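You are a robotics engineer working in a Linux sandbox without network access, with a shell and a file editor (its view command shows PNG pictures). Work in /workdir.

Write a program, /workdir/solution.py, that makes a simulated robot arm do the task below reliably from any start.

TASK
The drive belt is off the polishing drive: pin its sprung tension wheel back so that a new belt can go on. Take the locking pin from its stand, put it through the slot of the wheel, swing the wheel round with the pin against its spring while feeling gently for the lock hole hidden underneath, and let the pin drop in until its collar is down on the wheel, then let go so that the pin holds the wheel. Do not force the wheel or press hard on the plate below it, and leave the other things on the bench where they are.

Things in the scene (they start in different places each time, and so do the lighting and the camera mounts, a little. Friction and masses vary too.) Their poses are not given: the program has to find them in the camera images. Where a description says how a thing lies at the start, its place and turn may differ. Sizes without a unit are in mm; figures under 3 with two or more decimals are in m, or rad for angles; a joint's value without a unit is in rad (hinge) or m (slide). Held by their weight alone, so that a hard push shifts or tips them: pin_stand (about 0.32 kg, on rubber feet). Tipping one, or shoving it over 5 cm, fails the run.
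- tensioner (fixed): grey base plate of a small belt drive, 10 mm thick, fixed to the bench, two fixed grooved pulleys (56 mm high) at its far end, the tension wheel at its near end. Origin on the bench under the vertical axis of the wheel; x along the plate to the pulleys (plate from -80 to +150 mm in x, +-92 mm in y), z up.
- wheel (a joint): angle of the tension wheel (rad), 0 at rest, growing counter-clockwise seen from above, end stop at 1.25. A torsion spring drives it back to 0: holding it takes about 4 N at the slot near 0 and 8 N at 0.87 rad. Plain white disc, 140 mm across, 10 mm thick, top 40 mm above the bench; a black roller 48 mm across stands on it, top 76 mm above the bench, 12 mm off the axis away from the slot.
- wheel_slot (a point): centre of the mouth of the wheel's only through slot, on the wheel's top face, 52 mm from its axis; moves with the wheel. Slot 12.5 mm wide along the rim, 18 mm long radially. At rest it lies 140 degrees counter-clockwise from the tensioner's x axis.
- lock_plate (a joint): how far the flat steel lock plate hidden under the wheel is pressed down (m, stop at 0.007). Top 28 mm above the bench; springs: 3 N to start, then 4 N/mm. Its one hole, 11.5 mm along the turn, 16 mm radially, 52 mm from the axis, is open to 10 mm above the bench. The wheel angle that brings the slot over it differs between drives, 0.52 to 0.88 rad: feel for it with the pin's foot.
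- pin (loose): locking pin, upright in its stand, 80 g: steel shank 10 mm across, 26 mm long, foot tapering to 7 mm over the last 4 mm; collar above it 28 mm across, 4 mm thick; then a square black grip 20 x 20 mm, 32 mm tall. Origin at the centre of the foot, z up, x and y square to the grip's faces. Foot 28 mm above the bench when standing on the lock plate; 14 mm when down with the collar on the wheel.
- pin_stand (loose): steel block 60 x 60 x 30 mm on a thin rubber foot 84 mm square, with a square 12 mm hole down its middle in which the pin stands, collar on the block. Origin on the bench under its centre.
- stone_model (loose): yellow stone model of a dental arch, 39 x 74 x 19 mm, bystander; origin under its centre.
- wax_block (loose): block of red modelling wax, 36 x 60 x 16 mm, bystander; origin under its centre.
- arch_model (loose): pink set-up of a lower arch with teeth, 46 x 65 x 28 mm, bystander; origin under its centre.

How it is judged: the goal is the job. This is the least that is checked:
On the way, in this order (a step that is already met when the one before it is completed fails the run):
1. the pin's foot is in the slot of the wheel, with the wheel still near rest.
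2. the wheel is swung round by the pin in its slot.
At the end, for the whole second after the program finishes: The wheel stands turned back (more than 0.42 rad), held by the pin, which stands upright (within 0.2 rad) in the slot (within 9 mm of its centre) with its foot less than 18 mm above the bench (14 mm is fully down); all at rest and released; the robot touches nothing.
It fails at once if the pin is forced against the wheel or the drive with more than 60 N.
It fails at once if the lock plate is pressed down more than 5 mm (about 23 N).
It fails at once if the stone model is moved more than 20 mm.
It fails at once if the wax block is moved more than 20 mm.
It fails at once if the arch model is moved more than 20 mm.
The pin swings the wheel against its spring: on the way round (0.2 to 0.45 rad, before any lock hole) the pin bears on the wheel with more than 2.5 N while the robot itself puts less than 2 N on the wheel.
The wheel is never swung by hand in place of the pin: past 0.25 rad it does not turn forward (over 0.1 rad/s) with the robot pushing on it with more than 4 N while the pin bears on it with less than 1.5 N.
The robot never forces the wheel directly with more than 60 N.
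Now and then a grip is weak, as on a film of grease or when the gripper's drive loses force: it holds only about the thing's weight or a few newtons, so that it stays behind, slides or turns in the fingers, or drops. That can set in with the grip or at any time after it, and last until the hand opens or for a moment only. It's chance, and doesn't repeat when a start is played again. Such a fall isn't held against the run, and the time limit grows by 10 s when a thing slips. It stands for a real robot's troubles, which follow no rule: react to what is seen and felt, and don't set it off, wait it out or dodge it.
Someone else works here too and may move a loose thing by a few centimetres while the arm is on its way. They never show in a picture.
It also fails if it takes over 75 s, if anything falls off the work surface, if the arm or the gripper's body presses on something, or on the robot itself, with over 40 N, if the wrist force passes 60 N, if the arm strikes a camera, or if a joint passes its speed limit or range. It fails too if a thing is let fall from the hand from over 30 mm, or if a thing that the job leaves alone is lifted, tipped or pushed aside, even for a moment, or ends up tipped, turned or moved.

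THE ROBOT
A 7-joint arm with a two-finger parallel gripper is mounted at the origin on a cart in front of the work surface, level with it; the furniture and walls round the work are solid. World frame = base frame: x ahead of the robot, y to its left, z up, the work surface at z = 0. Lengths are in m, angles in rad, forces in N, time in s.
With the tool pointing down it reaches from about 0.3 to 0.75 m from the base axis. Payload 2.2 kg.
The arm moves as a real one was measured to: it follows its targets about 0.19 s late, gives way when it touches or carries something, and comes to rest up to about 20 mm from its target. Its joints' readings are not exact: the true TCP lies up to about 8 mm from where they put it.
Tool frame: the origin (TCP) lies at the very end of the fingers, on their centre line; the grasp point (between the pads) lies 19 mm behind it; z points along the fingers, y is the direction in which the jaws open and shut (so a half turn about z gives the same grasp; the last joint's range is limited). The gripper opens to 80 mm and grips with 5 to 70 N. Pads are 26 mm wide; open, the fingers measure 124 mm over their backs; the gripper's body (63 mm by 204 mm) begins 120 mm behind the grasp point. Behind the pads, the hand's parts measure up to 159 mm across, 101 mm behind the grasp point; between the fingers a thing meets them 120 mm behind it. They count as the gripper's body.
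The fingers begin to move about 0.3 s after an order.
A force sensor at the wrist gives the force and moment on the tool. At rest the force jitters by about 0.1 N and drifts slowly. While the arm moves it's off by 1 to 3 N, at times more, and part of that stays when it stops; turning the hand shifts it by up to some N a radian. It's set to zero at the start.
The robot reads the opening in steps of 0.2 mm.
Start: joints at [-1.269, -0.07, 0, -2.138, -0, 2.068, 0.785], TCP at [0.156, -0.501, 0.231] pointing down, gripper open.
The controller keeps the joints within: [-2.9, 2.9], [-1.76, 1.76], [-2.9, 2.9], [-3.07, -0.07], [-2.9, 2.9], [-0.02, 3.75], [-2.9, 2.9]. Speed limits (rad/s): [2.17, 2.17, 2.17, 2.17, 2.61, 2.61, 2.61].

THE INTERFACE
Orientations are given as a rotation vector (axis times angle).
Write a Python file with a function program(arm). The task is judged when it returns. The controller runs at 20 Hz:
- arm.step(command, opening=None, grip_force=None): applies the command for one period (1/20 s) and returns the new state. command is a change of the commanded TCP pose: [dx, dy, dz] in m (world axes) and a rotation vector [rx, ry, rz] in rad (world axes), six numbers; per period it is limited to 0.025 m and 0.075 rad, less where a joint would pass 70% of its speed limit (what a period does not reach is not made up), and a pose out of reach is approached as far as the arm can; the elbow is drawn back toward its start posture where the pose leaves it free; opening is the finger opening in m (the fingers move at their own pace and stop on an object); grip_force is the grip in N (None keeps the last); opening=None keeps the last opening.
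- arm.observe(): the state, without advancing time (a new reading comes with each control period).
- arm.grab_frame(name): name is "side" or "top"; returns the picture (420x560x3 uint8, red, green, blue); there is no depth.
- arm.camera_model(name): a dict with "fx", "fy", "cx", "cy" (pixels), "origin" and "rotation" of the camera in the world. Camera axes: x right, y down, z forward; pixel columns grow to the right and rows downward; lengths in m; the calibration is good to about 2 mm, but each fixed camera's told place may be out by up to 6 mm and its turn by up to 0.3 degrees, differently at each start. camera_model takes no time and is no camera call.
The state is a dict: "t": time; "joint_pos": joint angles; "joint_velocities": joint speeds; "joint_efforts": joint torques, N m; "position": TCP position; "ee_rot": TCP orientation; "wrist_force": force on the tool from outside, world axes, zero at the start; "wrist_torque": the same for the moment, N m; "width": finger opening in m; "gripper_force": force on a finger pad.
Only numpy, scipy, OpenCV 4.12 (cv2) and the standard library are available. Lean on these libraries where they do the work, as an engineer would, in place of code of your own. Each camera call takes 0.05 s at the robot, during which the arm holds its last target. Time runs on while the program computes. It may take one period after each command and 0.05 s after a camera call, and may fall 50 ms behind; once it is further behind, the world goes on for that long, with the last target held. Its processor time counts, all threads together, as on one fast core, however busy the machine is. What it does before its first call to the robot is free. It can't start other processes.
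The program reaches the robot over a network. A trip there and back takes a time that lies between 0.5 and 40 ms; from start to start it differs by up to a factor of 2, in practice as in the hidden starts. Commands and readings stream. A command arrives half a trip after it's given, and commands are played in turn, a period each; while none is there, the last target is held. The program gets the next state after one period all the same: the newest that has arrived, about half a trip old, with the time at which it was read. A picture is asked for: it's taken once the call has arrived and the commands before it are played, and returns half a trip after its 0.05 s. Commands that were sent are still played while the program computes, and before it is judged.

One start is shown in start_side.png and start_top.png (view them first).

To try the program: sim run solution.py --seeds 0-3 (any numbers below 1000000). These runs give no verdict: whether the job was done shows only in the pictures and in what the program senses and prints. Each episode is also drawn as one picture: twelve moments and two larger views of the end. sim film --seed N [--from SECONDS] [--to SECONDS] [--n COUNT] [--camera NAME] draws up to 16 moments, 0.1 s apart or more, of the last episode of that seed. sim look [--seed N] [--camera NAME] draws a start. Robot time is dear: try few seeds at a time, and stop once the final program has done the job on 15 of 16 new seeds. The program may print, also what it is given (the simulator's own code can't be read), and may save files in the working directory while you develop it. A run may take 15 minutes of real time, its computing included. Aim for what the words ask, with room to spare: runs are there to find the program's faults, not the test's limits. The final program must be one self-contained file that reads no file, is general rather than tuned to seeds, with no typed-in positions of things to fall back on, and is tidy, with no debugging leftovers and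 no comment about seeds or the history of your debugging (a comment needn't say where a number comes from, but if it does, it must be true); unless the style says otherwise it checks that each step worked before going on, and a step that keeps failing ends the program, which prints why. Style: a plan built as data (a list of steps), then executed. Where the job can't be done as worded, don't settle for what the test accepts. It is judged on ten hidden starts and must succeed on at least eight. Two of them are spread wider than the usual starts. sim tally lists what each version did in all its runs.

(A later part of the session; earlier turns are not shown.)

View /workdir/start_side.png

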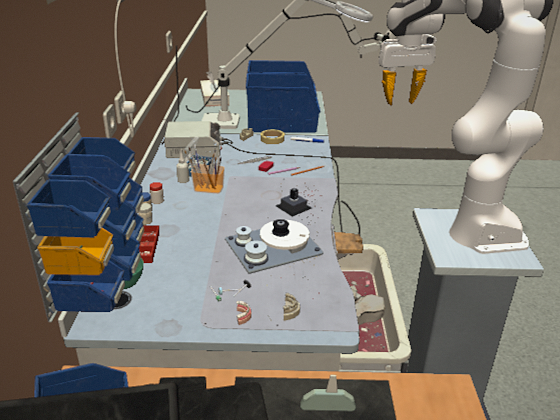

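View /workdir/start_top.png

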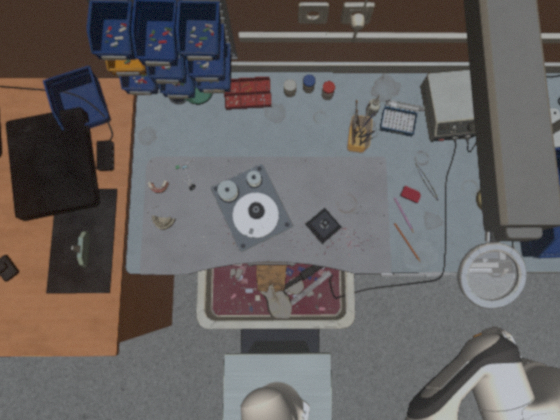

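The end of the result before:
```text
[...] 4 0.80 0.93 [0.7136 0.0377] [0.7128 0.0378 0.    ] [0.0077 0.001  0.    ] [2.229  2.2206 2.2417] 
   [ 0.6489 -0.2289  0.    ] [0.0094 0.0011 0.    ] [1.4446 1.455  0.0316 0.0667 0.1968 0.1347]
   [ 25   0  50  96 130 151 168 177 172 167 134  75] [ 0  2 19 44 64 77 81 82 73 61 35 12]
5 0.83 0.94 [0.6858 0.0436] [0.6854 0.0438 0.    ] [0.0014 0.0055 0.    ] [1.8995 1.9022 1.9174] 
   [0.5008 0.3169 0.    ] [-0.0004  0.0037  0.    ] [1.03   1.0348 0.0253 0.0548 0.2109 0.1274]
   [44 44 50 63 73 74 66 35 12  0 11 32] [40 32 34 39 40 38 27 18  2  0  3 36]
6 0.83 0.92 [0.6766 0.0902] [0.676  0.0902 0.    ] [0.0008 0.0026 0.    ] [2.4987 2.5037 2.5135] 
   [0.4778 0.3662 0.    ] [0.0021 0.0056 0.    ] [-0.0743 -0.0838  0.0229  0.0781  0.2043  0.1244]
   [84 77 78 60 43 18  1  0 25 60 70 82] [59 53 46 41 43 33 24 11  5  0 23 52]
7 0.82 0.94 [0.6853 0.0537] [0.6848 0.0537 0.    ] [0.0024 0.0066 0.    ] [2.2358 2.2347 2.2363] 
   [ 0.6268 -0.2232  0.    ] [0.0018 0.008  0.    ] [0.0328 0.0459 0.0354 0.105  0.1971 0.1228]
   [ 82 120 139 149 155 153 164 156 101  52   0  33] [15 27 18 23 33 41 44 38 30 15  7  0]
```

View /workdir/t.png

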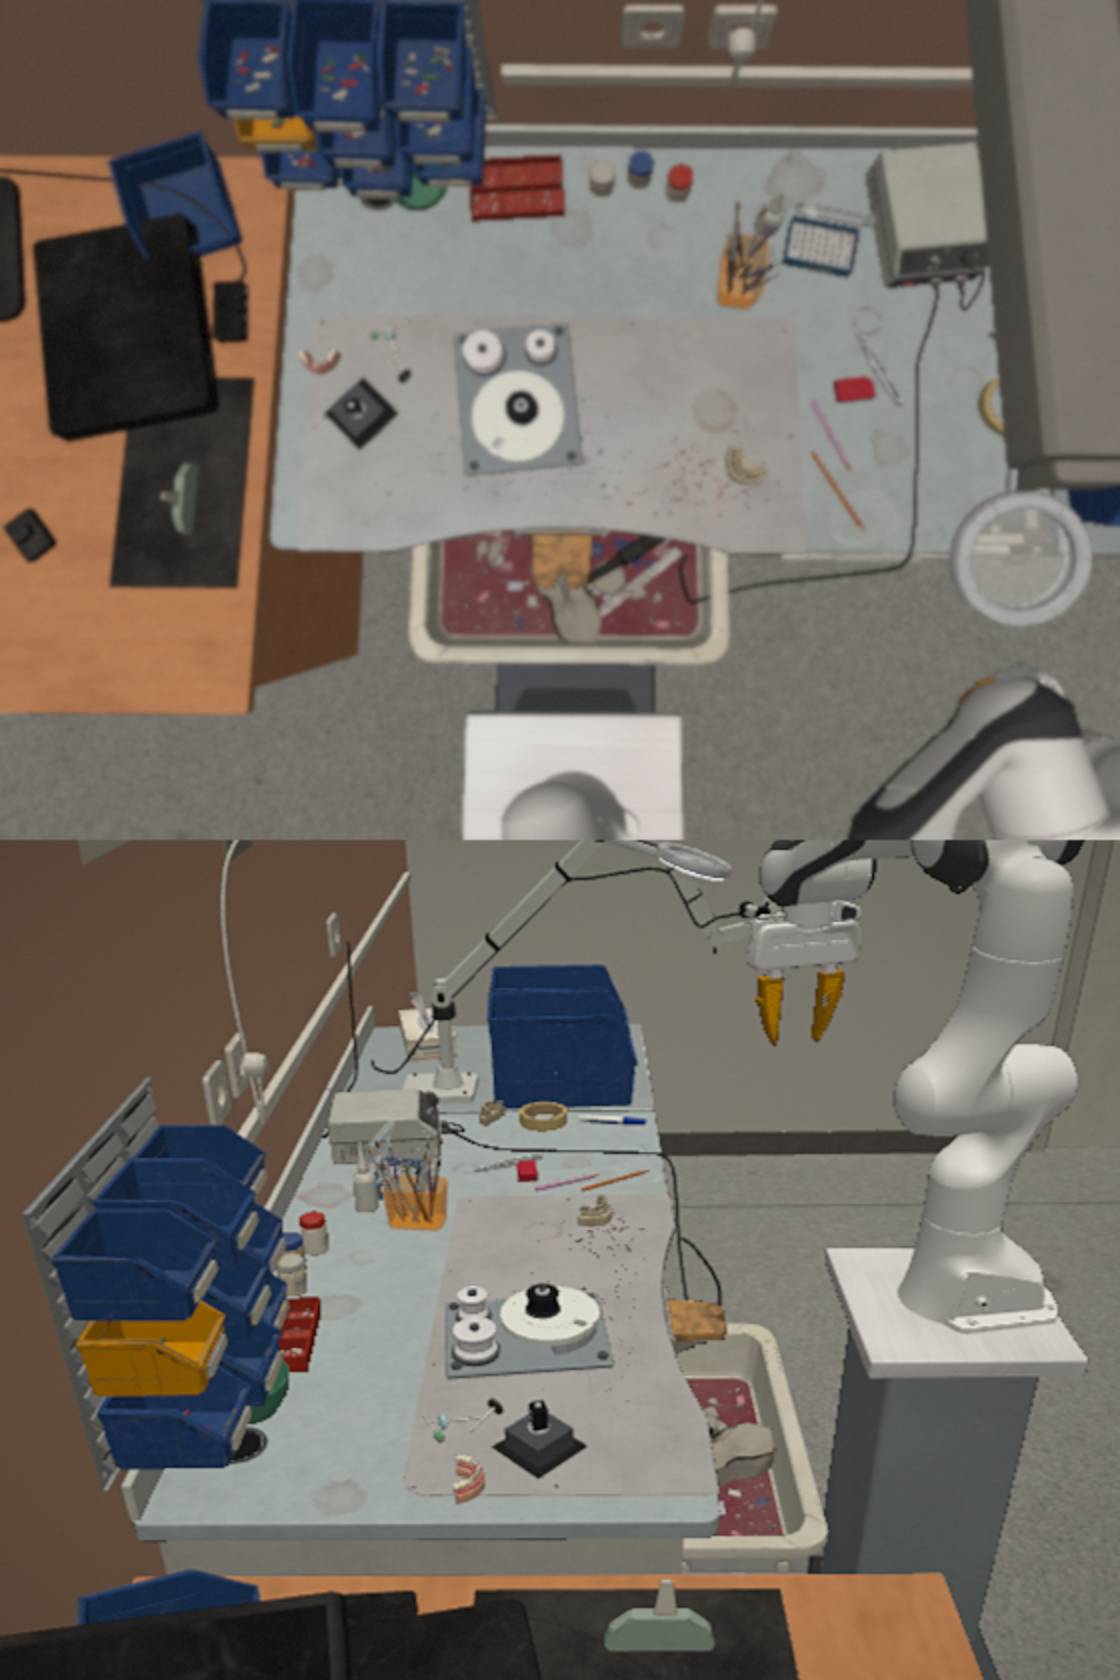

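```bash
cd /workdir; cat vis.py > e1.py; cat >> e1.py <<'E'
import pickle
def down(y): return Rotation.from_euler('z',y)*Rotation.from_euler('x',np.pi)
def program(arm):
    L=[];P={}
    def grab(n,k=2): return np.mean([arm.grab_frame(n) for _ in range(k)],0).astype('f4')
    T=Camera(arm.camera_model('top'),.3,.8);t=grab('top');P['bg']=(grab('side'),t,arm.observe())
    c,y,_=spot_stand(T,t); c,y,_=fit_stand(T,t,c,y)
    py=GRIP_YAWS[grip_yaw_costs(T,t,at_height(c,.004),stand_shape(T,c,y)).argmin()]
    s=arm.observe();cmd=[s['position'].copy(),Rotation.from_rotvec(s['ee_rot']),-1.269]
    def st(p,yaw,tag,**k):
        r=down(yaw);s=arm.step(np.r_[p-cmd[0],(r*cmd[1].inv()).as_rotvec()],**k);cmd[:]=p.copy(),r,yaw;L.append((tag,p.copy(),yaw,s));return s
    def mv(p,yaw,T,tag,lin=False,**k):
        p0,y0=cmd[0].copy(),cmd[2];n=int(T*20)
        for i in range(1,n+1):
            u=i/n;u=u if lin else u*u*(3-2*u);s=st(p0+(np.array(p)-p0)*u,y0+(yaw-y0)*u,tag,**k)
        return s
    def snap(n): P[n]=(grab('side'),grab('top'),arm.observe())
    yaw=py-np.pi/2
    mv([.2,-.3,.22],-1.269,1.2,'a');mv([.38,-.1,.2],yaw,1.4,'b');mv(at_height(c,.10),yaw,2.5,'c');mv(cmd[0],yaw,1.5,'hold')
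    snap('open')
    mv(cmd[0],yaw,1.5,'g',opening=.05);snap('50')
    mv(cmd[0],yaw,1.5,'g',opening=.0,grip_force=20);snap('0')
    for ax in range(3):
        for d in (1,-1,-1,1):
            mv(cmd[0]+np.eye(3)[ax]*.01*d,yaw,1,'r%d'%ax,lin=True)
    f0=mv(cmd[0],yaw,.6,'hold')['wrist_force']
    for i in range(120):
        s=st(cmd[0]-UP*.0006,yaw,'touch')
        if s['wrist_force'][2]-f0[2]>12:break
    mv(cmd[0],yaw,.6,'press');snap('touch')
    mv(cmd[0]+UP*.025,yaw,2,'up',lin=True)
    for k,yy in enumerate((-1.57,0)):
        mv(at_height(c,.11),yy,1.5,'x',opening=.06);mv(cmd[0],yy,.7,'x');snap('y%d'%k)
    pickle.dump((L,P,arm.camera_model('side'),arm.camera_model('top')),open('d/e1.pkl','wb'))
E
sim run e1.py --seeds 0
cat > a1.py <<'E'
from e1 import *
np.set_printoptions(precision=1,suppress=True,linewidth=170)
L,P,sm,tm=pickle.load(open('d/e1.pkl','rb'))
for tag,p,y,s in L[::4]:
    print('%5s %.2f'%(tag,s['t']),p*1e3,s['position']*1e3,(s['position']-p)*1e3,(Rotation.from_rotvec(s['ee_rot'])*down(y).inv()).as_rotvec()*1e3,s['wrist_force'],'%.1f'%(s['width']*1e3))
A=[]
for n,(s,t,o) in list(P.items())[1:]:
    r=[]
    for im,m in((s,sm),(t,tm)):
        u=Camera(m,0,0).project(o['position']+UP*.03)
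        r.append(cv2.resize(cv2.getRectSubPix(im.astype('u1'),(101,101),tuple(u.round())),(600,600),interpolation=cv2.INTER_CUBIC))
    A.append(r)
cv2.imwrite('t.png',np.vstack([np.hstack([a[0] for a in A[:3]]),np.hstack([a[0] for a in A[3:]]),np.hstack([A[k][1] for k in (0,4,5)])])[...,::-1])
E
python3 a1.py
```

View /workdir/t.png

```text
seed 0: ran (36.98 s, 0.22 s of it while the program computed)
  peaks (forces smoothed over 0.04 s; joint_speed as a share of its limit): {'wrist_N': 13.25, 'joint_speed': 0.55}
seed 0 drawn, picture: /workdir/pics/film_9_0.png
1 run
    a 0.38 [ 156.2 -499.9  228. ] [ 156.  -501.   228.1] [-0.2 -1.   0. ] [5.3 1.6 0. ] [ 0.  -0.1 -0.1] 80.6
    a 0.58 [ 160.9 -478.4  227.2] [ 155.9 -500.5  227.6] [ -5.  -22.1   0.4] [6.2 1.9 0.1] [-0.8 -0.3 -0.1] 80.6
    a 0.78 [ 169.9 -437.4  225.5] [ 159.  -486.4  222.7] [-10.9 -49.   -2.9] [18.9  6.8 10.6] [-1.7 -1.   0.1] 80.6
    a 0.98 [ 180.7 -387.9  223.5] [ 170.2 -448.9  220.9] [-10.5 -61.   -2.7] [28.  15.5 17.6] [-1.2 -1.4 -1.2] 80.6
    a 1.18 [ 190.9 -341.3  221.7] [ 184.5 -399.   222. ] [ -6.4 -57.7   0.4] [26.2 17.9 21.3] [ 0.4 -0.6  0.3] 80.6
    a 1.38 [ 198.1 -308.6  220.3] [ 195.4 -351.5  221.7] [ -2.7 -42.9   1.4] [16.6 16.4 22.8] [0.6 2.  0.3] 80.6
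    b 1.58 [ 200.7 -299.3  219.9] [ 200.6 -318.5  220.4] [ -0.1 -19.3   0.5] [ 3.4 13.9 23.1] [0.  1.6 0.2] 80.6
    b 1.78 [ 215.2 -283.1  218.3] [ 200.8 -305.6  219.9] [-14.4 -22.4   1.6] [-4.6 11.2 23.7] [-1.7  0.2 -0.4] 80.6
    b 1.98 [ 243.8 -251.3  215.1] [ 214.8 -290.5  217.3] [-29.  -39.2   2.2] [ 0.7  7.  22.5] [-1.1 -1.2  0.1] 80.6
    b 2.18 [ 280.4 -210.7  211.1] [ 247.1 -258.   213.4] [-33.2 -47.3   2.3] [ 3.9  9.  25.1] [-1.6 -0.3 -0.7] 80.6
    b 2.38 [ 318.5 -168.3  206.8] [ 284.5 -213.9  210.1] [-34.  -45.5   3.2] [ 2.3 13.3 27.6] [-0.6 -1.1 -0.6] 80.6
    b 2.58 [ 351.9 -131.2  203.1] [ 314.9 -167.4  205.7] [-37.  -36.1   2.5] [-2.6 20.7 26.6] [-0.3  0.2  0.1] 80.6
    b 2.78 [ 374.2 -106.4  200.6] [ 341.1 -131.   203.4] [-33.1 -24.6   2.8] [-18.6  17.8  24.3] [ 1.6  0.7 -1.8] 80.6
    c 2.98 [380.3 -99.5 199.9] [ 361.6 -107.4  201.5] [-18.7  -7.9   1.6] [-19.1  14.5  20.7] [ 0.6 -0.1  0.2] 80.6
    c 3.18 [386.4 -87.7 197.2] [370.9 -97.3 198.6] [-15.5  -9.5   1.4] [-7.2 14.5 17.1] [ 0.  -0.5 -0.5] 80.6
    c 3.38 [399.4 -62.5 191.4] [377.7 -85.7 195.7] [-21.7 -23.2   4.2] [ 0.2 12.3 12.3] [-0.4 -0.9 -0.5] 80.6
    c 3.58 [418.1 -26.5 183.2] [389.8 -61.5 191.5] [-28.3 -35.    8.2] [2.  8.5 9.8] [-0.2 -0.8 -0. ] 80.6
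    c 3.78 [441.   17.5 173.2] [407.3 -26.3 184.3] [-33.6 -43.8  11.2] [-3.6  6.5  9.4] [ 0.1 -1.   1. ] 80.6
    c 3.98 [466.6  67.  161.9] [428.7  16.5 175.4] [-37.9 -50.5  13.5] [-12.6   4.9  10.4] [-1.  -0.1  0.8] 80.6
    c 4.18 [493.6 119.1 150. ] [452.6  63.4 165.6] [-41.  -55.7  15.6] [-21.8   3.   11.9] [ 0.6 -2.1 -0. ] 80.6
    c 4.38 [520.7 171.3 138.1] [478.3 113.  155.3] [-42.4 -58.3  17.2] [-28.2   1.4  13.9] [-1.9  1.1 -0.5] 80.6
    c 4.58 [546.3 220.7 126.8] [505.4 164.7 144.6] [-41.  -56.   17.8] [-26.   -1.8  16.3] [ 0.5 -0.4 -0.6] 80.6
    c 4.78 [569.2 264.8 116.8] [534.  217.5 132.8] [-35.2 -47.3  16. ] [ -9.5 -12.2  18. ] [-0.5 -0.7 -0.4] 80.6
    c 4.98 [587.8 300.8 108.6] [558.6 262.7 119.8] [-29.2 -38.1  11.2] [  4.  -12.9  18.2] [ 1.5 -0.   0.7] 80.6
    c 5.18 [600.9 326.  102.8] [577.3 298.8 109.1] [-23.6 -27.2   6.3] [ 8.2 -5.7 18.3] [ 0.1 -1.5 -0.9] 80.6
    c 5.38 [607.  337.8 100.1] [591.3 324.4 101.3] [-15.7 -13.3   1.2] [ 9.1 -1.5 18.9] [ 0.1  0.8 -0.2] 80.6
 hold 5.58 [607.3 338.3 100. ] [600.8 335.7  96.5] [-6.5 -2.6 -3.5] [ 3.2 -4.6 21.1] [-0.1  0.5  0.3] 80.6
 hold 5.78 [607.3 338.3 100. ] [605.5 335.4  95.3] [-1.7 -2.9 -4.7] [ -5.1 -10.5  17.4] [ 0.1 -0.5  0.2] 80.6
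 hold 5.98 [607.3 338.3 100. ] [607.  335.3  95.1] [-0.3 -3.  -4.9] [ -6.7 -11.2   8. ] [0.2 0.  0.2] 80.6
 hold 6.18 [607.3 338.3 100. ] [607.  335.8  94.2] [-0.2 -2.4 -5.8] [ -8.3 -10.2  -0.1] [0.1 0.  0.1] 80.6
 hold 6.38 [607.3 338.3 100. ] [607.1 336.2  93.4] [-0.2 -2.  -6.6] [-9.8 -9.5 -7.3] [ 0.3 -0.  -0.2] 80.6
 hold 6.58 [607.3 338.3 100. ] [607.3 336.4  92.8] [ 0.  -1.8 -7.2] [-10.5  -8.5  -9.6] [ 0.2 -0.1 -0. ] 80.6
 hold 6.78 [607.3 338.3 100. ] [607.6 336.5  92.4] [ 0.3 -1.8 -7.6] [-11.   -7.7 -10. ] [ 0.1  0.1 -0.1] 80.6
    g 7.21 [607.3 338.3 100. ] [607.9 336.8  91.8] [ 0.6 -1.5 -8.2] [-12.3  -7.1  -9.8] [ 0.   0.1 -0. ] 80.6
    g 7.41 [607.3 338.3 100. ] [608.  336.8  91.7] [ 0.7 -1.5 -8.3] [-11.9  -6.7 -10.1] [0.  0.1 0. ] 80.6
    g 7.61 [607.3 338.3 100. ] [608.2 336.5  91.4] [ 0.9 -1.7 -8.6] [-12.3  -6.  -10.2] [ 0.4  0.1 -0.2] 70.4
    g 7.81 [607.3 338.3 100. ] [608.2 336.7  91.1] [ 0.9 -1.5 -8.9] [-12.8  -5.7 -10. ] [ 0.5  0.1 -0.3] 51.9
    g 8.01 [607.3 338.3 100. ] [608.3 336.8  91. ] [ 1.  -1.5 -9. ] [-13.2  -5.5 -10. ] [ 0.3 -0.  -0.1] 50.0
    g 8.21 [607.3 338.3 100. ] [608.4 336.8  90.8] [ 1.1 -1.5 -9.2] [-13.5  -5.3 -10. ] [0.3 0.2 0. ] 50.0
    g 8.41 [607.3 338.3 100. ] [608.5 336.8  90.7] [ 1.2 -1.5 -9.3] [-13.8  -5.1 -10. ] [ 0.3 -0.1  0. ] 50.0
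    g 8.61 [607.3 338.3 100. ] [608.5 336.8  90.6] [ 1.3 -1.5 -9.4] [-14.2  -5.  -10. ] [ 0.3 -0.1 -0.1] 50.0
    g 9.04 [607.3 338.3 100. ] [608.5 336.8  90.7] [ 1.3 -1.4 -9.3] [-14.7  -5.2 -10. ] [0.3 0.  0.1] 50.0
    g 9.24 [607.3 338.3 100. ] [608.6 336.6  90.6] [ 1.3 -1.7 -9.4] [-14.6  -4.9 -10.1] [ 0.2 -0.  -0.1] 48.4
    g 9.44 [607.3 338.3 100. ] [608.6 336.6  90.6] [ 1.3 -1.7 -9.4] [-14.9  -4.8 -10.1] [0.2 0.  0.3] 30.2
    g 9.64 [607.3 338.3 100. ] [608.5 336.6  90.6] [ 1.2 -1.6 -9.4] [-15.1  -4.8 -10.1] [ 0.5 -0.2 -0. ] 10.2
    g 9.84 [607.3 338.3 100. ] [608.5 336.6  90.6] [ 1.2 -1.7 -9.4] [-15.3  -4.8 -10.1] [ 0.3 -0.2  0.1] 0.4
    g 10.04 [607.3 338.3 100. ] [608.5 336.5  90.7] [ 1.3 -1.7 -9.3] [-15.5  -4.8 -10.1] [ 0.1 -0.1  0.1] 0.4
    g 10.24 [607.3 338.3 100. ] [608.5 336.5  90.7] [ 1.2 -1.8 -9.3] [-15.6  -4.8 -10.1] [ 0.3 -0.2  0.1] 0.4
   r0 10.68 [607.8 338.3 100. ] [608.5 336.5  90.7] [ 0.7 -1.8 -9.3] [-16.   -4.9 -10. ] [ 0.3 -0.1  0.1] 0.4
   r0 10.88 [609.8 338.3 100. ] [609.  336.4  91. ] [-0.8 -1.9 -9. ] [-15.6  -5.5 -10.1] [ 0.1 -0.2  0. ] 0.4
   r0 11.07 [611.8 338.3 100. ] [610.6 336.   92.2] [-1.2 -2.3 -7.8] [-14.5  -7.8 -10.2] [ 0.1  0.  -0.5] 0.4
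   r0 11.28 [613.8 338.3 100. ] [612.3 335.6  93.5] [-1.5 -2.6 -6.5] [-13.3 -10.3 -10.3] [-0.3 -0.1 -0.1] 0.4
   r0 11.47 [615.8 338.3 100. ] [613.9 335.4  94.7] [-1.9 -2.9 -5.3] [-12.2 -12.7 -10.3] [ 0.2 -0.1 -0.9] 0.4
   r0 11.68 [616.8 338.3 100. ] [615.  334.8  96. ] [-1.8 -3.4 -4. ] [-12.  -13.5 -10.4] [ 0.1 -0.4 -0. ] 0.4
   r0 11.88 [614.8 338.3 100. ] [615.6 334.6  96.8] [ 0.8 -3.7 -3.2] [-11.8 -13.7 -10.5] [ 0.2 -0.2 -0.4] 0.4
   r0 12.07 [612.8 338.3 100. ] [615.1 335.5  96.8] [ 2.3 -2.7 -3.2] [-11.7 -13.6  -9.9] [ 0.4  0.1 -0.4] 0.4
   r0 12.28 [610.8 338.3 100. ] [614.5 336.6  96.7] [ 3.7 -1.7 -3.3] [-11.6 -13.5  -8.9] [ 0.2  0.1 -0.3] 0.4
   r0 12.47 [608.8 338.3 100. ] [614.  337.5  96.7] [ 5.2 -0.8 -3.3] [-11.5 -13.4  -8.3] [0.  0.2 0.2] 0.4
   r0 12.68 [606.8 338.3 100. ] [613.5 338.3  96.7] [ 6.7  0.  -3.3] [-11.4 -13.4  -7.6] [ 0.3 -0.1 -0.2] 0.4
   r0 12.88 [604.8 338.3 100. ] [612.7 339.   96.4] [ 8.   0.8 -3.6] [-11.7 -12.7  -6.8] [0.3 0.1 0. ] 0.4
   r0 13.07 [602.8 338.3 100. ] [611.2 339.4  95.2] [ 8.5  1.1 -4.8] [-12.8 -10.4  -5.9] [ 0.7 -0.  -0.1] 0.4
   r0 13.28 [600.8 338.3 100. ] [609.6 339.6  94. ] [ 8.9  1.3 -6. ] [-14.1  -7.9  -5. ] [ 0.2 -0.  -0.6] 0.4
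   r0 13.47 [598.8 338.3 100. ] [608.1 339.9  92.8] [ 9.3  1.6 -7.2] [-15.3  -5.5  -4.1] [-0.2  0.1  0.1] 0.4
   r0 13.68 [597.8 338.3 100. ] [606.1 339.9  92.2] [ 8.3  1.6 -7.8] [-16.5  -3.3  -3.1] [ 0.4  0.  -0. ] 0.4
   r0 13.88 [599.8 338.3 100. ] [604.9 339.7  92.7] [ 5.1  1.5 -7.3] [-17.   -2.7  -2.8] [ 0.1  0.1 -0. ] 0.4
   r0 14.07 [601.8 338.3 100. ] [605.5 338.8  92.9] [ 3.7  0.6 -7.1] [-17.3  -3.   -4.5] [0.4 0.2 0.1] 0.4
   r0 14.28 [603.8 338.3 100. ] [606.  337.8  92.9] [ 2.2 -0.4 -7.1] [-17.8  -3.3  -6.2] [ 0.2 -0.1 -0.1] 0.4
   r0 14.47 [605.8 338.3 100. ] [606.4 337.   92.8] [ 0.7 -1.2 -7.2] [-18.1  -3.4  -7.7] [ 0.3 -0.  -0.1] 0.4
   r1 14.68 [607.3 338.8 100. ] [606.9 336.2  92.8] [-0.4 -2.6 -7.2] [-18.5  -3.6  -9.1] [ 0.3  0.  -0.2] 0.4
   r1 14.88 [607.3 340.8 100. ] [607.  335.9  92.8] [-0.2 -4.8 -7.2] [-18.5  -3.6  -9.8] [ 0.3 -0.2 -0.3] 0.4
   r1 15.07 [607.3 342.8 100. ] [606.7 337.2  93.2] [-0.6 -5.5 -6.8] [-17.7  -4.   -8.4] [0.1 0.  0. ] 0.4
   r1 15.28 [607.3 344.8 100. ] [606.4 339.3  93.9] [-0.9 -5.4 -6.1] [-16.6  -5.2  -6. ] [ 0.3 -0.2 -0.2] 0.4
   r1 15.47 [607.3 346.8 100. ] [606.1 341.3  94.6] [-1.1 -5.5 -5.4] [-15.4  -6.4  -3.9] [ 0.2 -0.2 -0.2] 0.4
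   r1 15.68 [607.3 347.8 100. ] [605.9 343.1  95.3] [-1.3 -4.7 -4.7] [-14.3  -7.6  -1.9] [ 0.8 -0.2 -0.2] 0.4
   r1 15.88 [607.3 345.8 100. ] [605.8 344.   95.7] [-1.5 -1.7 -4.3] [-13.7  -8.2  -0.8] [ 0.2  0.  -0.1] 0.4
   r1 16.07 [607.3 343.8 100. ] [606.6 342.6  95.7] [-0.7 -1.2 -4.3] [-14.7  -8.7  -3. ] [ 0.4 -0.  -0. ] 0.4
   r1 16.27 [607.3 341.8 100. ] [607.4 341.1  95.7] [ 0.2 -0.6 -4.3] [-15.7  -9.2  -5.2] [ 0.3 -0.1 -0.1] 0.4
   r1 16.48 [607.3 339.8 100. ] [608.2 339.9  95.7] [ 0.9  0.1 -4.3] [-16.5  -9.7  -7.1] [ 0.2  0.2 -0.2] 0.4
   r1 16.68 [607.3 337.8 100. ] [608.9 338.5  95.7] [ 1.6  0.8 -4.3] [-17.4 -10.2  -8.9] [ 0.1  0.3 -0. ] 0.4
   r1 16.88 [607.3 335.8 100. ] [609.6 337.2  95.7] [ 2.3  1.4 -4.3] [-18.2 -10.6  -9.2] [ 0.4  0.1 -0.1] 0.4
   r1 17.07 [607.3 333.8 100. ] [610.4 335.8  95.7] [ 3.1  2.1 -4.3] [-18.9 -10.9  -9.1] [ 0.4 -0.   0. ] 0.4
   r1 17.27 [607.3 331.8 100. ] [611.1 334.5  95.7] [ 3.8  2.7 -4.3] [-19.7 -11.3  -8.9] [ 0.3  0.  -0.2] 0.4
   r1 17.48 [607.3 329.8 100. ] [611.9 333.1  95.7] [ 4.6  3.3 -4.3] [-20.4 -11.6  -8.7] [ 0.4  0.2 -0.5] 0.4
   r1 17.68 [607.3 328.8 100. ] [612.4 331.6  95.5] [ 5.2  2.8 -4.5] [-21.1 -11.4  -8.6] [-0.2  0.2 -0.5] 0.4
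   r1 17.88 [607.3 330.8 100. ] [612.6 330.6  95.1] [ 5.4 -0.2 -4.9] [-21.5 -10.7  -8.8] [ 0.1  0.2 -0.3] 0.4
   r1 18.07 [607.3 332.8 100. ] [612.6 330.6  95.1] [ 5.3 -2.2 -4.9] [-21.2 -10.6  -9. ] [ 0.2  0.3 -0.1] 0.4
   r1 18.27 [607.3 334.8 100. ] [612.6 330.7  95.1] [ 5.3 -4.1 -4.9] [-21.  -10.5  -9.2] [ 0.1  0.1 -0.2] 0.4
   r1 18.48 [607.3 336.8 100. ] [612.2 331.4  95.1] [ 4.9 -5.4 -4.9] [-20.7 -10.3  -8.4] [ 0.4 -0.1 -0.2] 0.4
   r2 18.68 [607.3 338.3 100.5] [611.3 333.   95.1] [ 4.  -5.3 -5.4] [-20.5 -10.2  -6. ] [ 0.4  0.1 -0.1] 0.4
   r2 18.88 [607.3 338.3 102.5] [610.6 334.2  95.1] [ 3.4 -4.1 -7.4] [-20.4 -10.2  -4.1] [ 0.2  0.1 -0.3] 0.4
   r2 19.07 [607.3 338.3 104.5] [610.6 334.3  95.1] [ 3.3 -4.  -9.4] [-20.3 -10.2  -4. ] [ 0.3 -0.4 -0.2] 0.4
   r2 19.27 [607.3 338.3 106.5] [610.7 334.4  95.3] [  3.4  -3.9 -11.2] [-20.2 -10.5  -4. ] [ 0.1 -0.1 -0.3] 0.4
   r2 19.48 [607.3 338.3 108.5] [611.4 334.7  96.8] [  4.1  -3.5 -11.7] [-18.9 -12.6  -4. ] [ 0.1 -0.2 -0.5] 0.4
   r2 19.68 [607.3 338.3 109.5] [612.1 335.1  98.9] [  4.8  -3.1 -10.6] [-17.4 -15.2  -4.1] [ 0.2  0.2 -0.4] 0.4
   r2 19.88 [607.3 338.3 107.5] [612.3 335.3 100.1] [ 5.  -3.  -7.4] [-16.9 -16.   -4.2] [ 0.1 -0.1 -0.1] 0.4
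   r2 20.07 [607.3 338.3 105.5] [612.2 335.3 100.1] [ 5.  -3.  -5.4] [-16.9 -16.   -4.2] [ 0.3  0.1 -0.2] 0.4
   r2 20.27 [607.3 338.3 103.5] [612.2 335.3 100.1] [ 5.  -3.  -3.4] [-16.8 -16.   -4.2] [ 0.2 -0.1 -0.2] 0.4
   r2 20.48 [607.3 338.3 101.5] [612.2 335.3 100.1] [ 5.  -3.  -1.4] [-16.8 -16.   -4.2] [ 0.4 -0.  -0. ] 0.4
   r2 20.68 [607.3 338.3  99.5] [612.2 335.2  99.9] [ 4.9 -3.   0.4] [-16.9 -15.8  -4.2] [ 0.5  0.  -0.3] 0.4
   r2 20.88 [607.3 338.3  97.5] [611.8 335.   98.5] [ 4.5 -3.2  1. ] [-17.9 -14.   -4.2] [ 0.4 -0.3  0. ] 0.4
   r2 21.07 [607.3 338.3  95.5] [611.2 334.7  96.4] [ 3.9 -3.6  0.9] [-19.3 -11.4  -4.2] [ 0.6 -0.1 -0.2] 0.4
   r2 21.27 [607.3 338.3  93.5] [610.6 334.4  94.5] [ 3.3 -3.9  1. ] [-20.7  -9.   -4.2] [0.4 0.3 0.2] 0.4
   r2 21.48 [607.3 338.3  91.5] [610.  334.1  92.7] [ 2.8 -4.2  1.2] [-21.9  -6.7  -4.2] [0.2 0.1 0.1] 0.4
   r2 21.68 [607.3 338.3  90.5] [609.5 333.8  90.9] [ 2.2 -4.5  0.4] [-23.2  -4.4  -4.2] [ 0.2  0.1 -0.3] 0.4
   r2 21.88 [607.3 338.3  92.5] [609.2 333.6  89.8] [ 1.9 -4.7 -2.7] [-24.   -3.1  -4.1] [ 0.3 -0.  -0.3] 0.4
   r2 22.07 [607.3 338.3  94.5] [609.2 333.6  89.8] [ 1.9 -4.7 -4.7] [-23.9  -3.1  -4.2] [0.3 0.1 0. ] 0.4
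   r2 22.27 [607.3 338.3  96.5] [609.2 333.6  89.8] [ 1.9 -4.7 -6.7] [-23.9  -3.   -4.2] [ 0.2  0.1 -0.1] 0.4
   r2 22.48 [607.3 338.3  98.5] [609.2 333.6  89.8] [ 1.9 -4.7 -8.7] [-23.9  -3.   -4.2] [ 0.6  0.2 -0.1] 0.4
 hold 22.68 [607.3 338.3 100. ] [609.2 333.6  89.9] [  1.9  -4.7 -10.1] [-23.8  -3.2  -4.2] [ 0.3 -0.1 -0.2] 0.4
 hold 22.88 [607.3 338.3 100. ] [609.5 333.8  90.9] [ 2.2 -4.5 -9.1] [-23.1  -4.5  -4.2] [ 0.4  0.5 -0. ] 0.4
 hold 23.07 [607.3 338.3 100. ] [609.6 333.8  91.3] [ 2.3 -4.4 -8.7] [-22.8  -4.9  -4.2] [ 0.4 -0.   0. ] 0.4
touch 23.27 [607.3 338.3  99.4] [609.6 333.8  91.3] [ 2.3 -4.4 -8.1] [-22.8  -4.9  -4.2] [ 0.3  0.2 -0.2] 0.4
touch 23.48 [607.3 338.3  97. ] [609.6 333.8  91.3] [ 2.3 -4.4 -5.7] [-22.8  -4.9  -4.2] [ 0.3 -0.1 -0.1] 0.4
touch 23.68 [607.3 338.3  94.6] [609.6 333.8  91.3] [ 2.3 -4.4 -3.3] [-22.8  -4.9  -4.2] [ 0.2 -0.1  0. ] 0.4
touch 23.88 [607.3 338.3  92.2] [609.6 333.8  91.3] [ 2.3 -4.4 -0.9] [-22.8  -4.9  -4.2] [0.3 0.1 0.3] 0.4
touch 24.07 [607.3 338.3  89.8] [609.6 333.8  91.2] [ 2.3 -4.4  1.4] [-22.9  -4.8  -4.2] [ 0.4  0.3 -0.4] 0.4
touch 24.27 [607.3 338.3  87.4] [609.1 333.6  89.7] [ 1.8 -4.7  2.3] [-23.9  -2.9  -4.2] [ 0.5 -0.   0.1] 0.4
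touch 24.48 [607.3 338.3  85. ] [608.3 333.1  87.2] [ 1.1 -5.1  2.2] [-25.7   0.3  -4.2] [-0.1 -0.2 -0. ] 0.4
touch 24.68 [607.3 338.3  82.6] [607.6 332.7  84.8] [ 0.3 -5.5  2.2] [-27.4   3.3  -4.2] [0.2 0.2 0.2] 0.4
touch 24.88 [607.3 338.3  80.2] [606.9 332.4  82.7] [-0.3 -5.9  2.5] [-28.9   6.   -4.1] [ 0.1  0.3 -0. ] 0.4
touch 25.07 [607.3 338.3  77.8] [606.2 332.   80.5] [-1.  -6.3  2.7] [-30.4   8.7  -4.1] [ 0.5 -0.1 -0.2] 0.4
touch 25.27 [607.3 338.3  75.4] [605.7 331.7  78.3] [-1.6 -6.6  2.9] [-31.7  11.   -4.1] [ 0.2 -0.2  0.1] 0.4
touch 25.48 [607.3 338.3  73. ] [605.8 331.8  76. ] [-1.5 -6.5  3. ] [-31.8  11.3  -4. ] [ 0.5  0.1 -0.3] 0.4
touch 25.68 [607.3 338.3  70.6] [605.8 331.8  73.5] [-1.4 -6.5  2.9] [-31.7  11.3  -3.9] [0.  0.1 0. ] 0.4
touch 25.88 [607.3 338.3  68.2] [605.8 331.9  71.1] [-1.4 -6.4  2.9] [-31.7  11.4  -3.8] [0.1 0.  0.1] 0.4
touch 26.07 [607.3 338.3  65.8] [605.8 331.9  68.7] [-1.4 -6.4  2.9] [-31.6  11.4  -3.7] [ 0.3 -0.2  0.2] 0.4
touch 26.27 [607.3 338.3  63.4] [606.  332.   67.6] [-1.3 -6.3  4.2] [-31.4  11.   -3.7] [-0.6 -0.6  2.4] 0.4
touch 26.48 [607.3 338.3  61. ] [605.9 332.   67.6] [-1.3 -6.3  6.6] [-31.3  11.   -3.7] [-0.6 -0.6  2.7] 0.4
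touch 26.68 [607.3 338.3  58.6] [606.  332.   67.4] [-1.3 -6.3  8.8] [-31.1  10.6  -3.6] [-0.8 -0.6  4. ] 0.4
touch 26.88 [607.3 338.3  56.2] [606.1 332.   67.3] [-1.2 -6.2 11.1] [-30.9  10.2  -3.6] [-1.2 -0.9  5.4] 0.4
touch 27.07 [607.3 338.3  53.8] [606.1 332.1  67.1] [-1.2 -6.2 13.3] [-30.6   9.8  -3.6] [-1.4 -1.1  6.6] 0.4
touch 27.27 [607.3 338.3  51.4] [606.2 332.1  67. ] [-1.1 -6.1 15.6] [-30.4   9.4  -3.6] [-1.6 -1.2  8. ] 0.4
touch 27.48 [607.3 338.3  49. ] [606.3 332.2  66.9] [-1.  -6.1 17.9] [-30.1   8.9  -3.6] [-2.1 -1.2  9.4] 0.4
touch 27.68 [607.3 338.3  46.6] [606.3 332.2  66.7] [-1.  -6.1 20.1] [-29.8   8.5  -3.6] [-2.3 -1.4 10.6] 0.4
touch 27.88 [607.3 338.3  44.2] [606.4 332.3  66.6] [-0.9 -6.  22.4] [-29.6   8.   -3.5] [-2.6 -1.8 12.1] 0.4
press 28.07 [607.3 338.3  44.2] [606.5 332.3  66.6] [-0.8 -5.9 22.4] [-29.4   7.7  -3.5] [-2.8 -1.8 12.9] 0.4
press 28.27 [607.3 338.3  44.2] [606.5 332.3  66.6] [-0.8 -5.9 22.4] [-29.4   7.7  -3.5] [-2.7 -1.8 12.6] 0.4
press 28.48 [607.3 338.3  44.2] [606.5 332.3  66.6] [-0.8 -5.9 22.4] [-29.4   7.7  -3.5] [-2.9 -1.9 12.8] 0.4
   up 28.91 [607.3 338.3  46.7] [606.5 332.3  66.6] [-0.8 -5.9 19.9] [-29.4   7.7  -3.5] [-2.8 -1.7 12.7] 0.4
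   up 29.11 [607.3 338.3  49.2] [606.5 332.3  66.6] [-0.8 -5.9 17.4] [-29.4   7.7  -3.5] [-2.9 -1.8 12.8] 0.4
   up 29.31 [607.3 338.3  51.7] [606.5 332.3  66.6] [-0.8 -5.9 14.9] [-29.3   7.6  -3.5] [-2.8 -1.6 12.2] 0.4
   up 29.51 [607.3 338.3  54.2] [606.6 332.4  66.8] [-0.7 -5.9 12.6] [-29.2   7.4  -3.5] [-2.6 -1.4 10.9] 0.4
   up 29.71 [607.3 338.3  56.7] [606.6 332.4  66.9] [-0.7 -5.9 10.2] [-29.1   7.3  -3.5] [-2.2 -1.4  9.8] 0.4
   up 29.91 [607.3 338.3  59.2] [606.6 332.4  67. ] [-0.6 -5.9  7.8] [-29.    7.1  -3.5] [-2.  -1.2  8.4] 0.4
   up 30.11 [607.3 338.3  61.7] [606.7 332.4  67.2] [-0.6 -5.8  5.5] [-28.9   6.9  -3.5] [-1.9 -1.3  7.4] 0.4
   up 30.31 [607.3 338.3  64.2] [606.7 332.5  67.3] [-0.5 -5.8  3.1] [-28.8   6.7  -3.5] [-1.5 -1.   6.3] 0.4
   up 30.51 [607.3 338.3  66.7] [606.8 332.5  67.5] [-0.5 -5.8  0.8] [-28.7   6.6  -3.5] [-1.4 -0.9  4.9] 0.4
   up 30.71 [607.3 338.3  69.2] [606.8 332.5  67.6] [-0.4 -5.7 -1.6] [-28.6   6.3  -3.6] [-1.1 -0.7  3.8] 0.4
    x 30.91 [607.3 338.3  71.2] [606.9 332.6  67.7] [-0.4 -5.7 -3.4] [-28.4   6.5   9. ] [-0.9 -0.7  3.3] 0.4
    x 31.11 [607.3 338.3  76.4] [606.6 333.2  67.9] [-0.7 -5.1 -8.4] [-25.8   8.   40.2] [-0.2 -0.3  0.2] 6.0
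    x 31.31 [607.3 338.3  83.6] [606.3 334.4  68.7] [ -1.   -3.9 -14.8] [-20.9   9.4  65.6] [ 0.8  0.4 -0.9] 25.3
    x 31.51 [607.3 338.3  91.6] [608.  335.3  74. ] [  0.7  -3.  -17.7] [-15.6   3.8  73.7] [0.  0.1 0.4] 45.3
    x 31.71 [607.3 338.3  99.4] [610.7 336.6  82.2] [  3.4  -1.7 -17.2] [-10.2  -6.3  73. ] [ 0.3  0.1 -0.3] 59.5
    x 31.91 [607.3 338.3 105.8] [611.  336.9  90. ] [  3.7  -1.4 -15.7] [-9.2 -8.7 64.8] [ 1.3 -0.5 -0.5] 59.9
    x 32.11 [607.3 338.3 109.5] [611.  336.8  96.5] [  3.7  -1.5 -12.9] [-9.2 -8.6 49.1] [ 1.5 -0.2 -0.1] 59.9
    x 32.31 [607.3 338.3 110. ] [610.9 336.8 100.3] [ 3.7 -1.5 -9.7] [-9.5 -9.  29.9] [ 2.2 -0.8 -0.6] 59.9
    x 32.51 [607.3 338.3 110. ] [610.8 336.9 100.8] [ 3.5 -1.4 -9.2] [-9.7 -9.1 24.7] [ 1.7 -0.2 -0.2] 59.9
    x 32.71 [607.3 338.3 110. ] [610.9 336.7 100.8] [ 3.6 -1.5 -9.2] [-9.7 -9.  23.8] [ 1.7 -0.4 -0.2] 59.9
    x 32.91 [607.3 338.3 110. ] [610.9 336.7 100.8] [ 3.6 -1.6 -9.2] [-9.7 -9.  23.7] [ 1.6 -0.5 -0.2] 59.9
    x 33.34 [607.3 338.3 110. ] [610.9 336.8 100.8] [ 3.6 -1.5 -9.2] [ -9.3  -9.4 -52.5] [ 1.8 -0.6  0.1] 59.9
    x 33.54 [607.3 338.3 110. ] [610.5 337.4 100.8] [ 3.2 -0.9 -9.2] [  -8.5   -9.9 -191.2] [ 1.2 -1.1  0.5] 59.9
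    x 33.74 [607.3 338.3 110. ] [608.9 340.1 100.6] [ 1.6  1.9 -9.4] [  -5.6   -8.  -278.1] [ 0.6 -0.5 -0.8] 59.9
    x 33.94 [607.3 338.3 110. ] [608.3 340.9 100.3] [ 1.   2.7 -9.7] [  -4.4   -6.7 -319.4] [-0.8 -0.   0.6] 59.9
    x 34.14 [607.3 338.3 110. ] [609.  340.1 100.7] [ 1.7  1.8 -9.3] [  -2.4   -6.2 -324.3] [-2.9 -1.1  0.1] 59.9
    x 34.34 [607.3 338.3 110. ] [609.4 340.2 101.5] [ 2.2  1.9 -8.5] [   0.    -6.5 -278.8] [-4.9 -1.  -0.4] 59.9
    x 34.54 [607.3 338.3 110. ] [609.7 340.6 102.4] [ 2.5  2.3 -7.6] [   2.3   -6.9 -185.9] [-7.1 -1.1  0.7] 59.9
    x 34.74 [607.3 338.3 110. ] [609.9 340.7 102.8] [ 2.6  2.4 -7.2] [  3.2  -7.1 -70.1] [-6.7 -2.9  0.6] 59.9
    x 34.94 [607.3 338.3 110. ] [609.9 340.7 102.8] [ 2.6  2.4 -7.2] [  3.1  -7.1 -36.9] [-6.9 -3.3 -0.3] 59.9
    x 35.14 [607.3 338.3 110. ] [609.9 340.7 102.8] [ 2.6  2.4 -7.2] [  3.1  -7.1 -30.7] [-6.8 -3.2 -0.2] 59.9
    x 35.34 [607.3 338.3 110. ] [609.9 340.6 102.8] [ 2.6  2.4 -7.2] [  3.   -7.2 -28.6] [-7.  -3.2  0.2] 59.9
```

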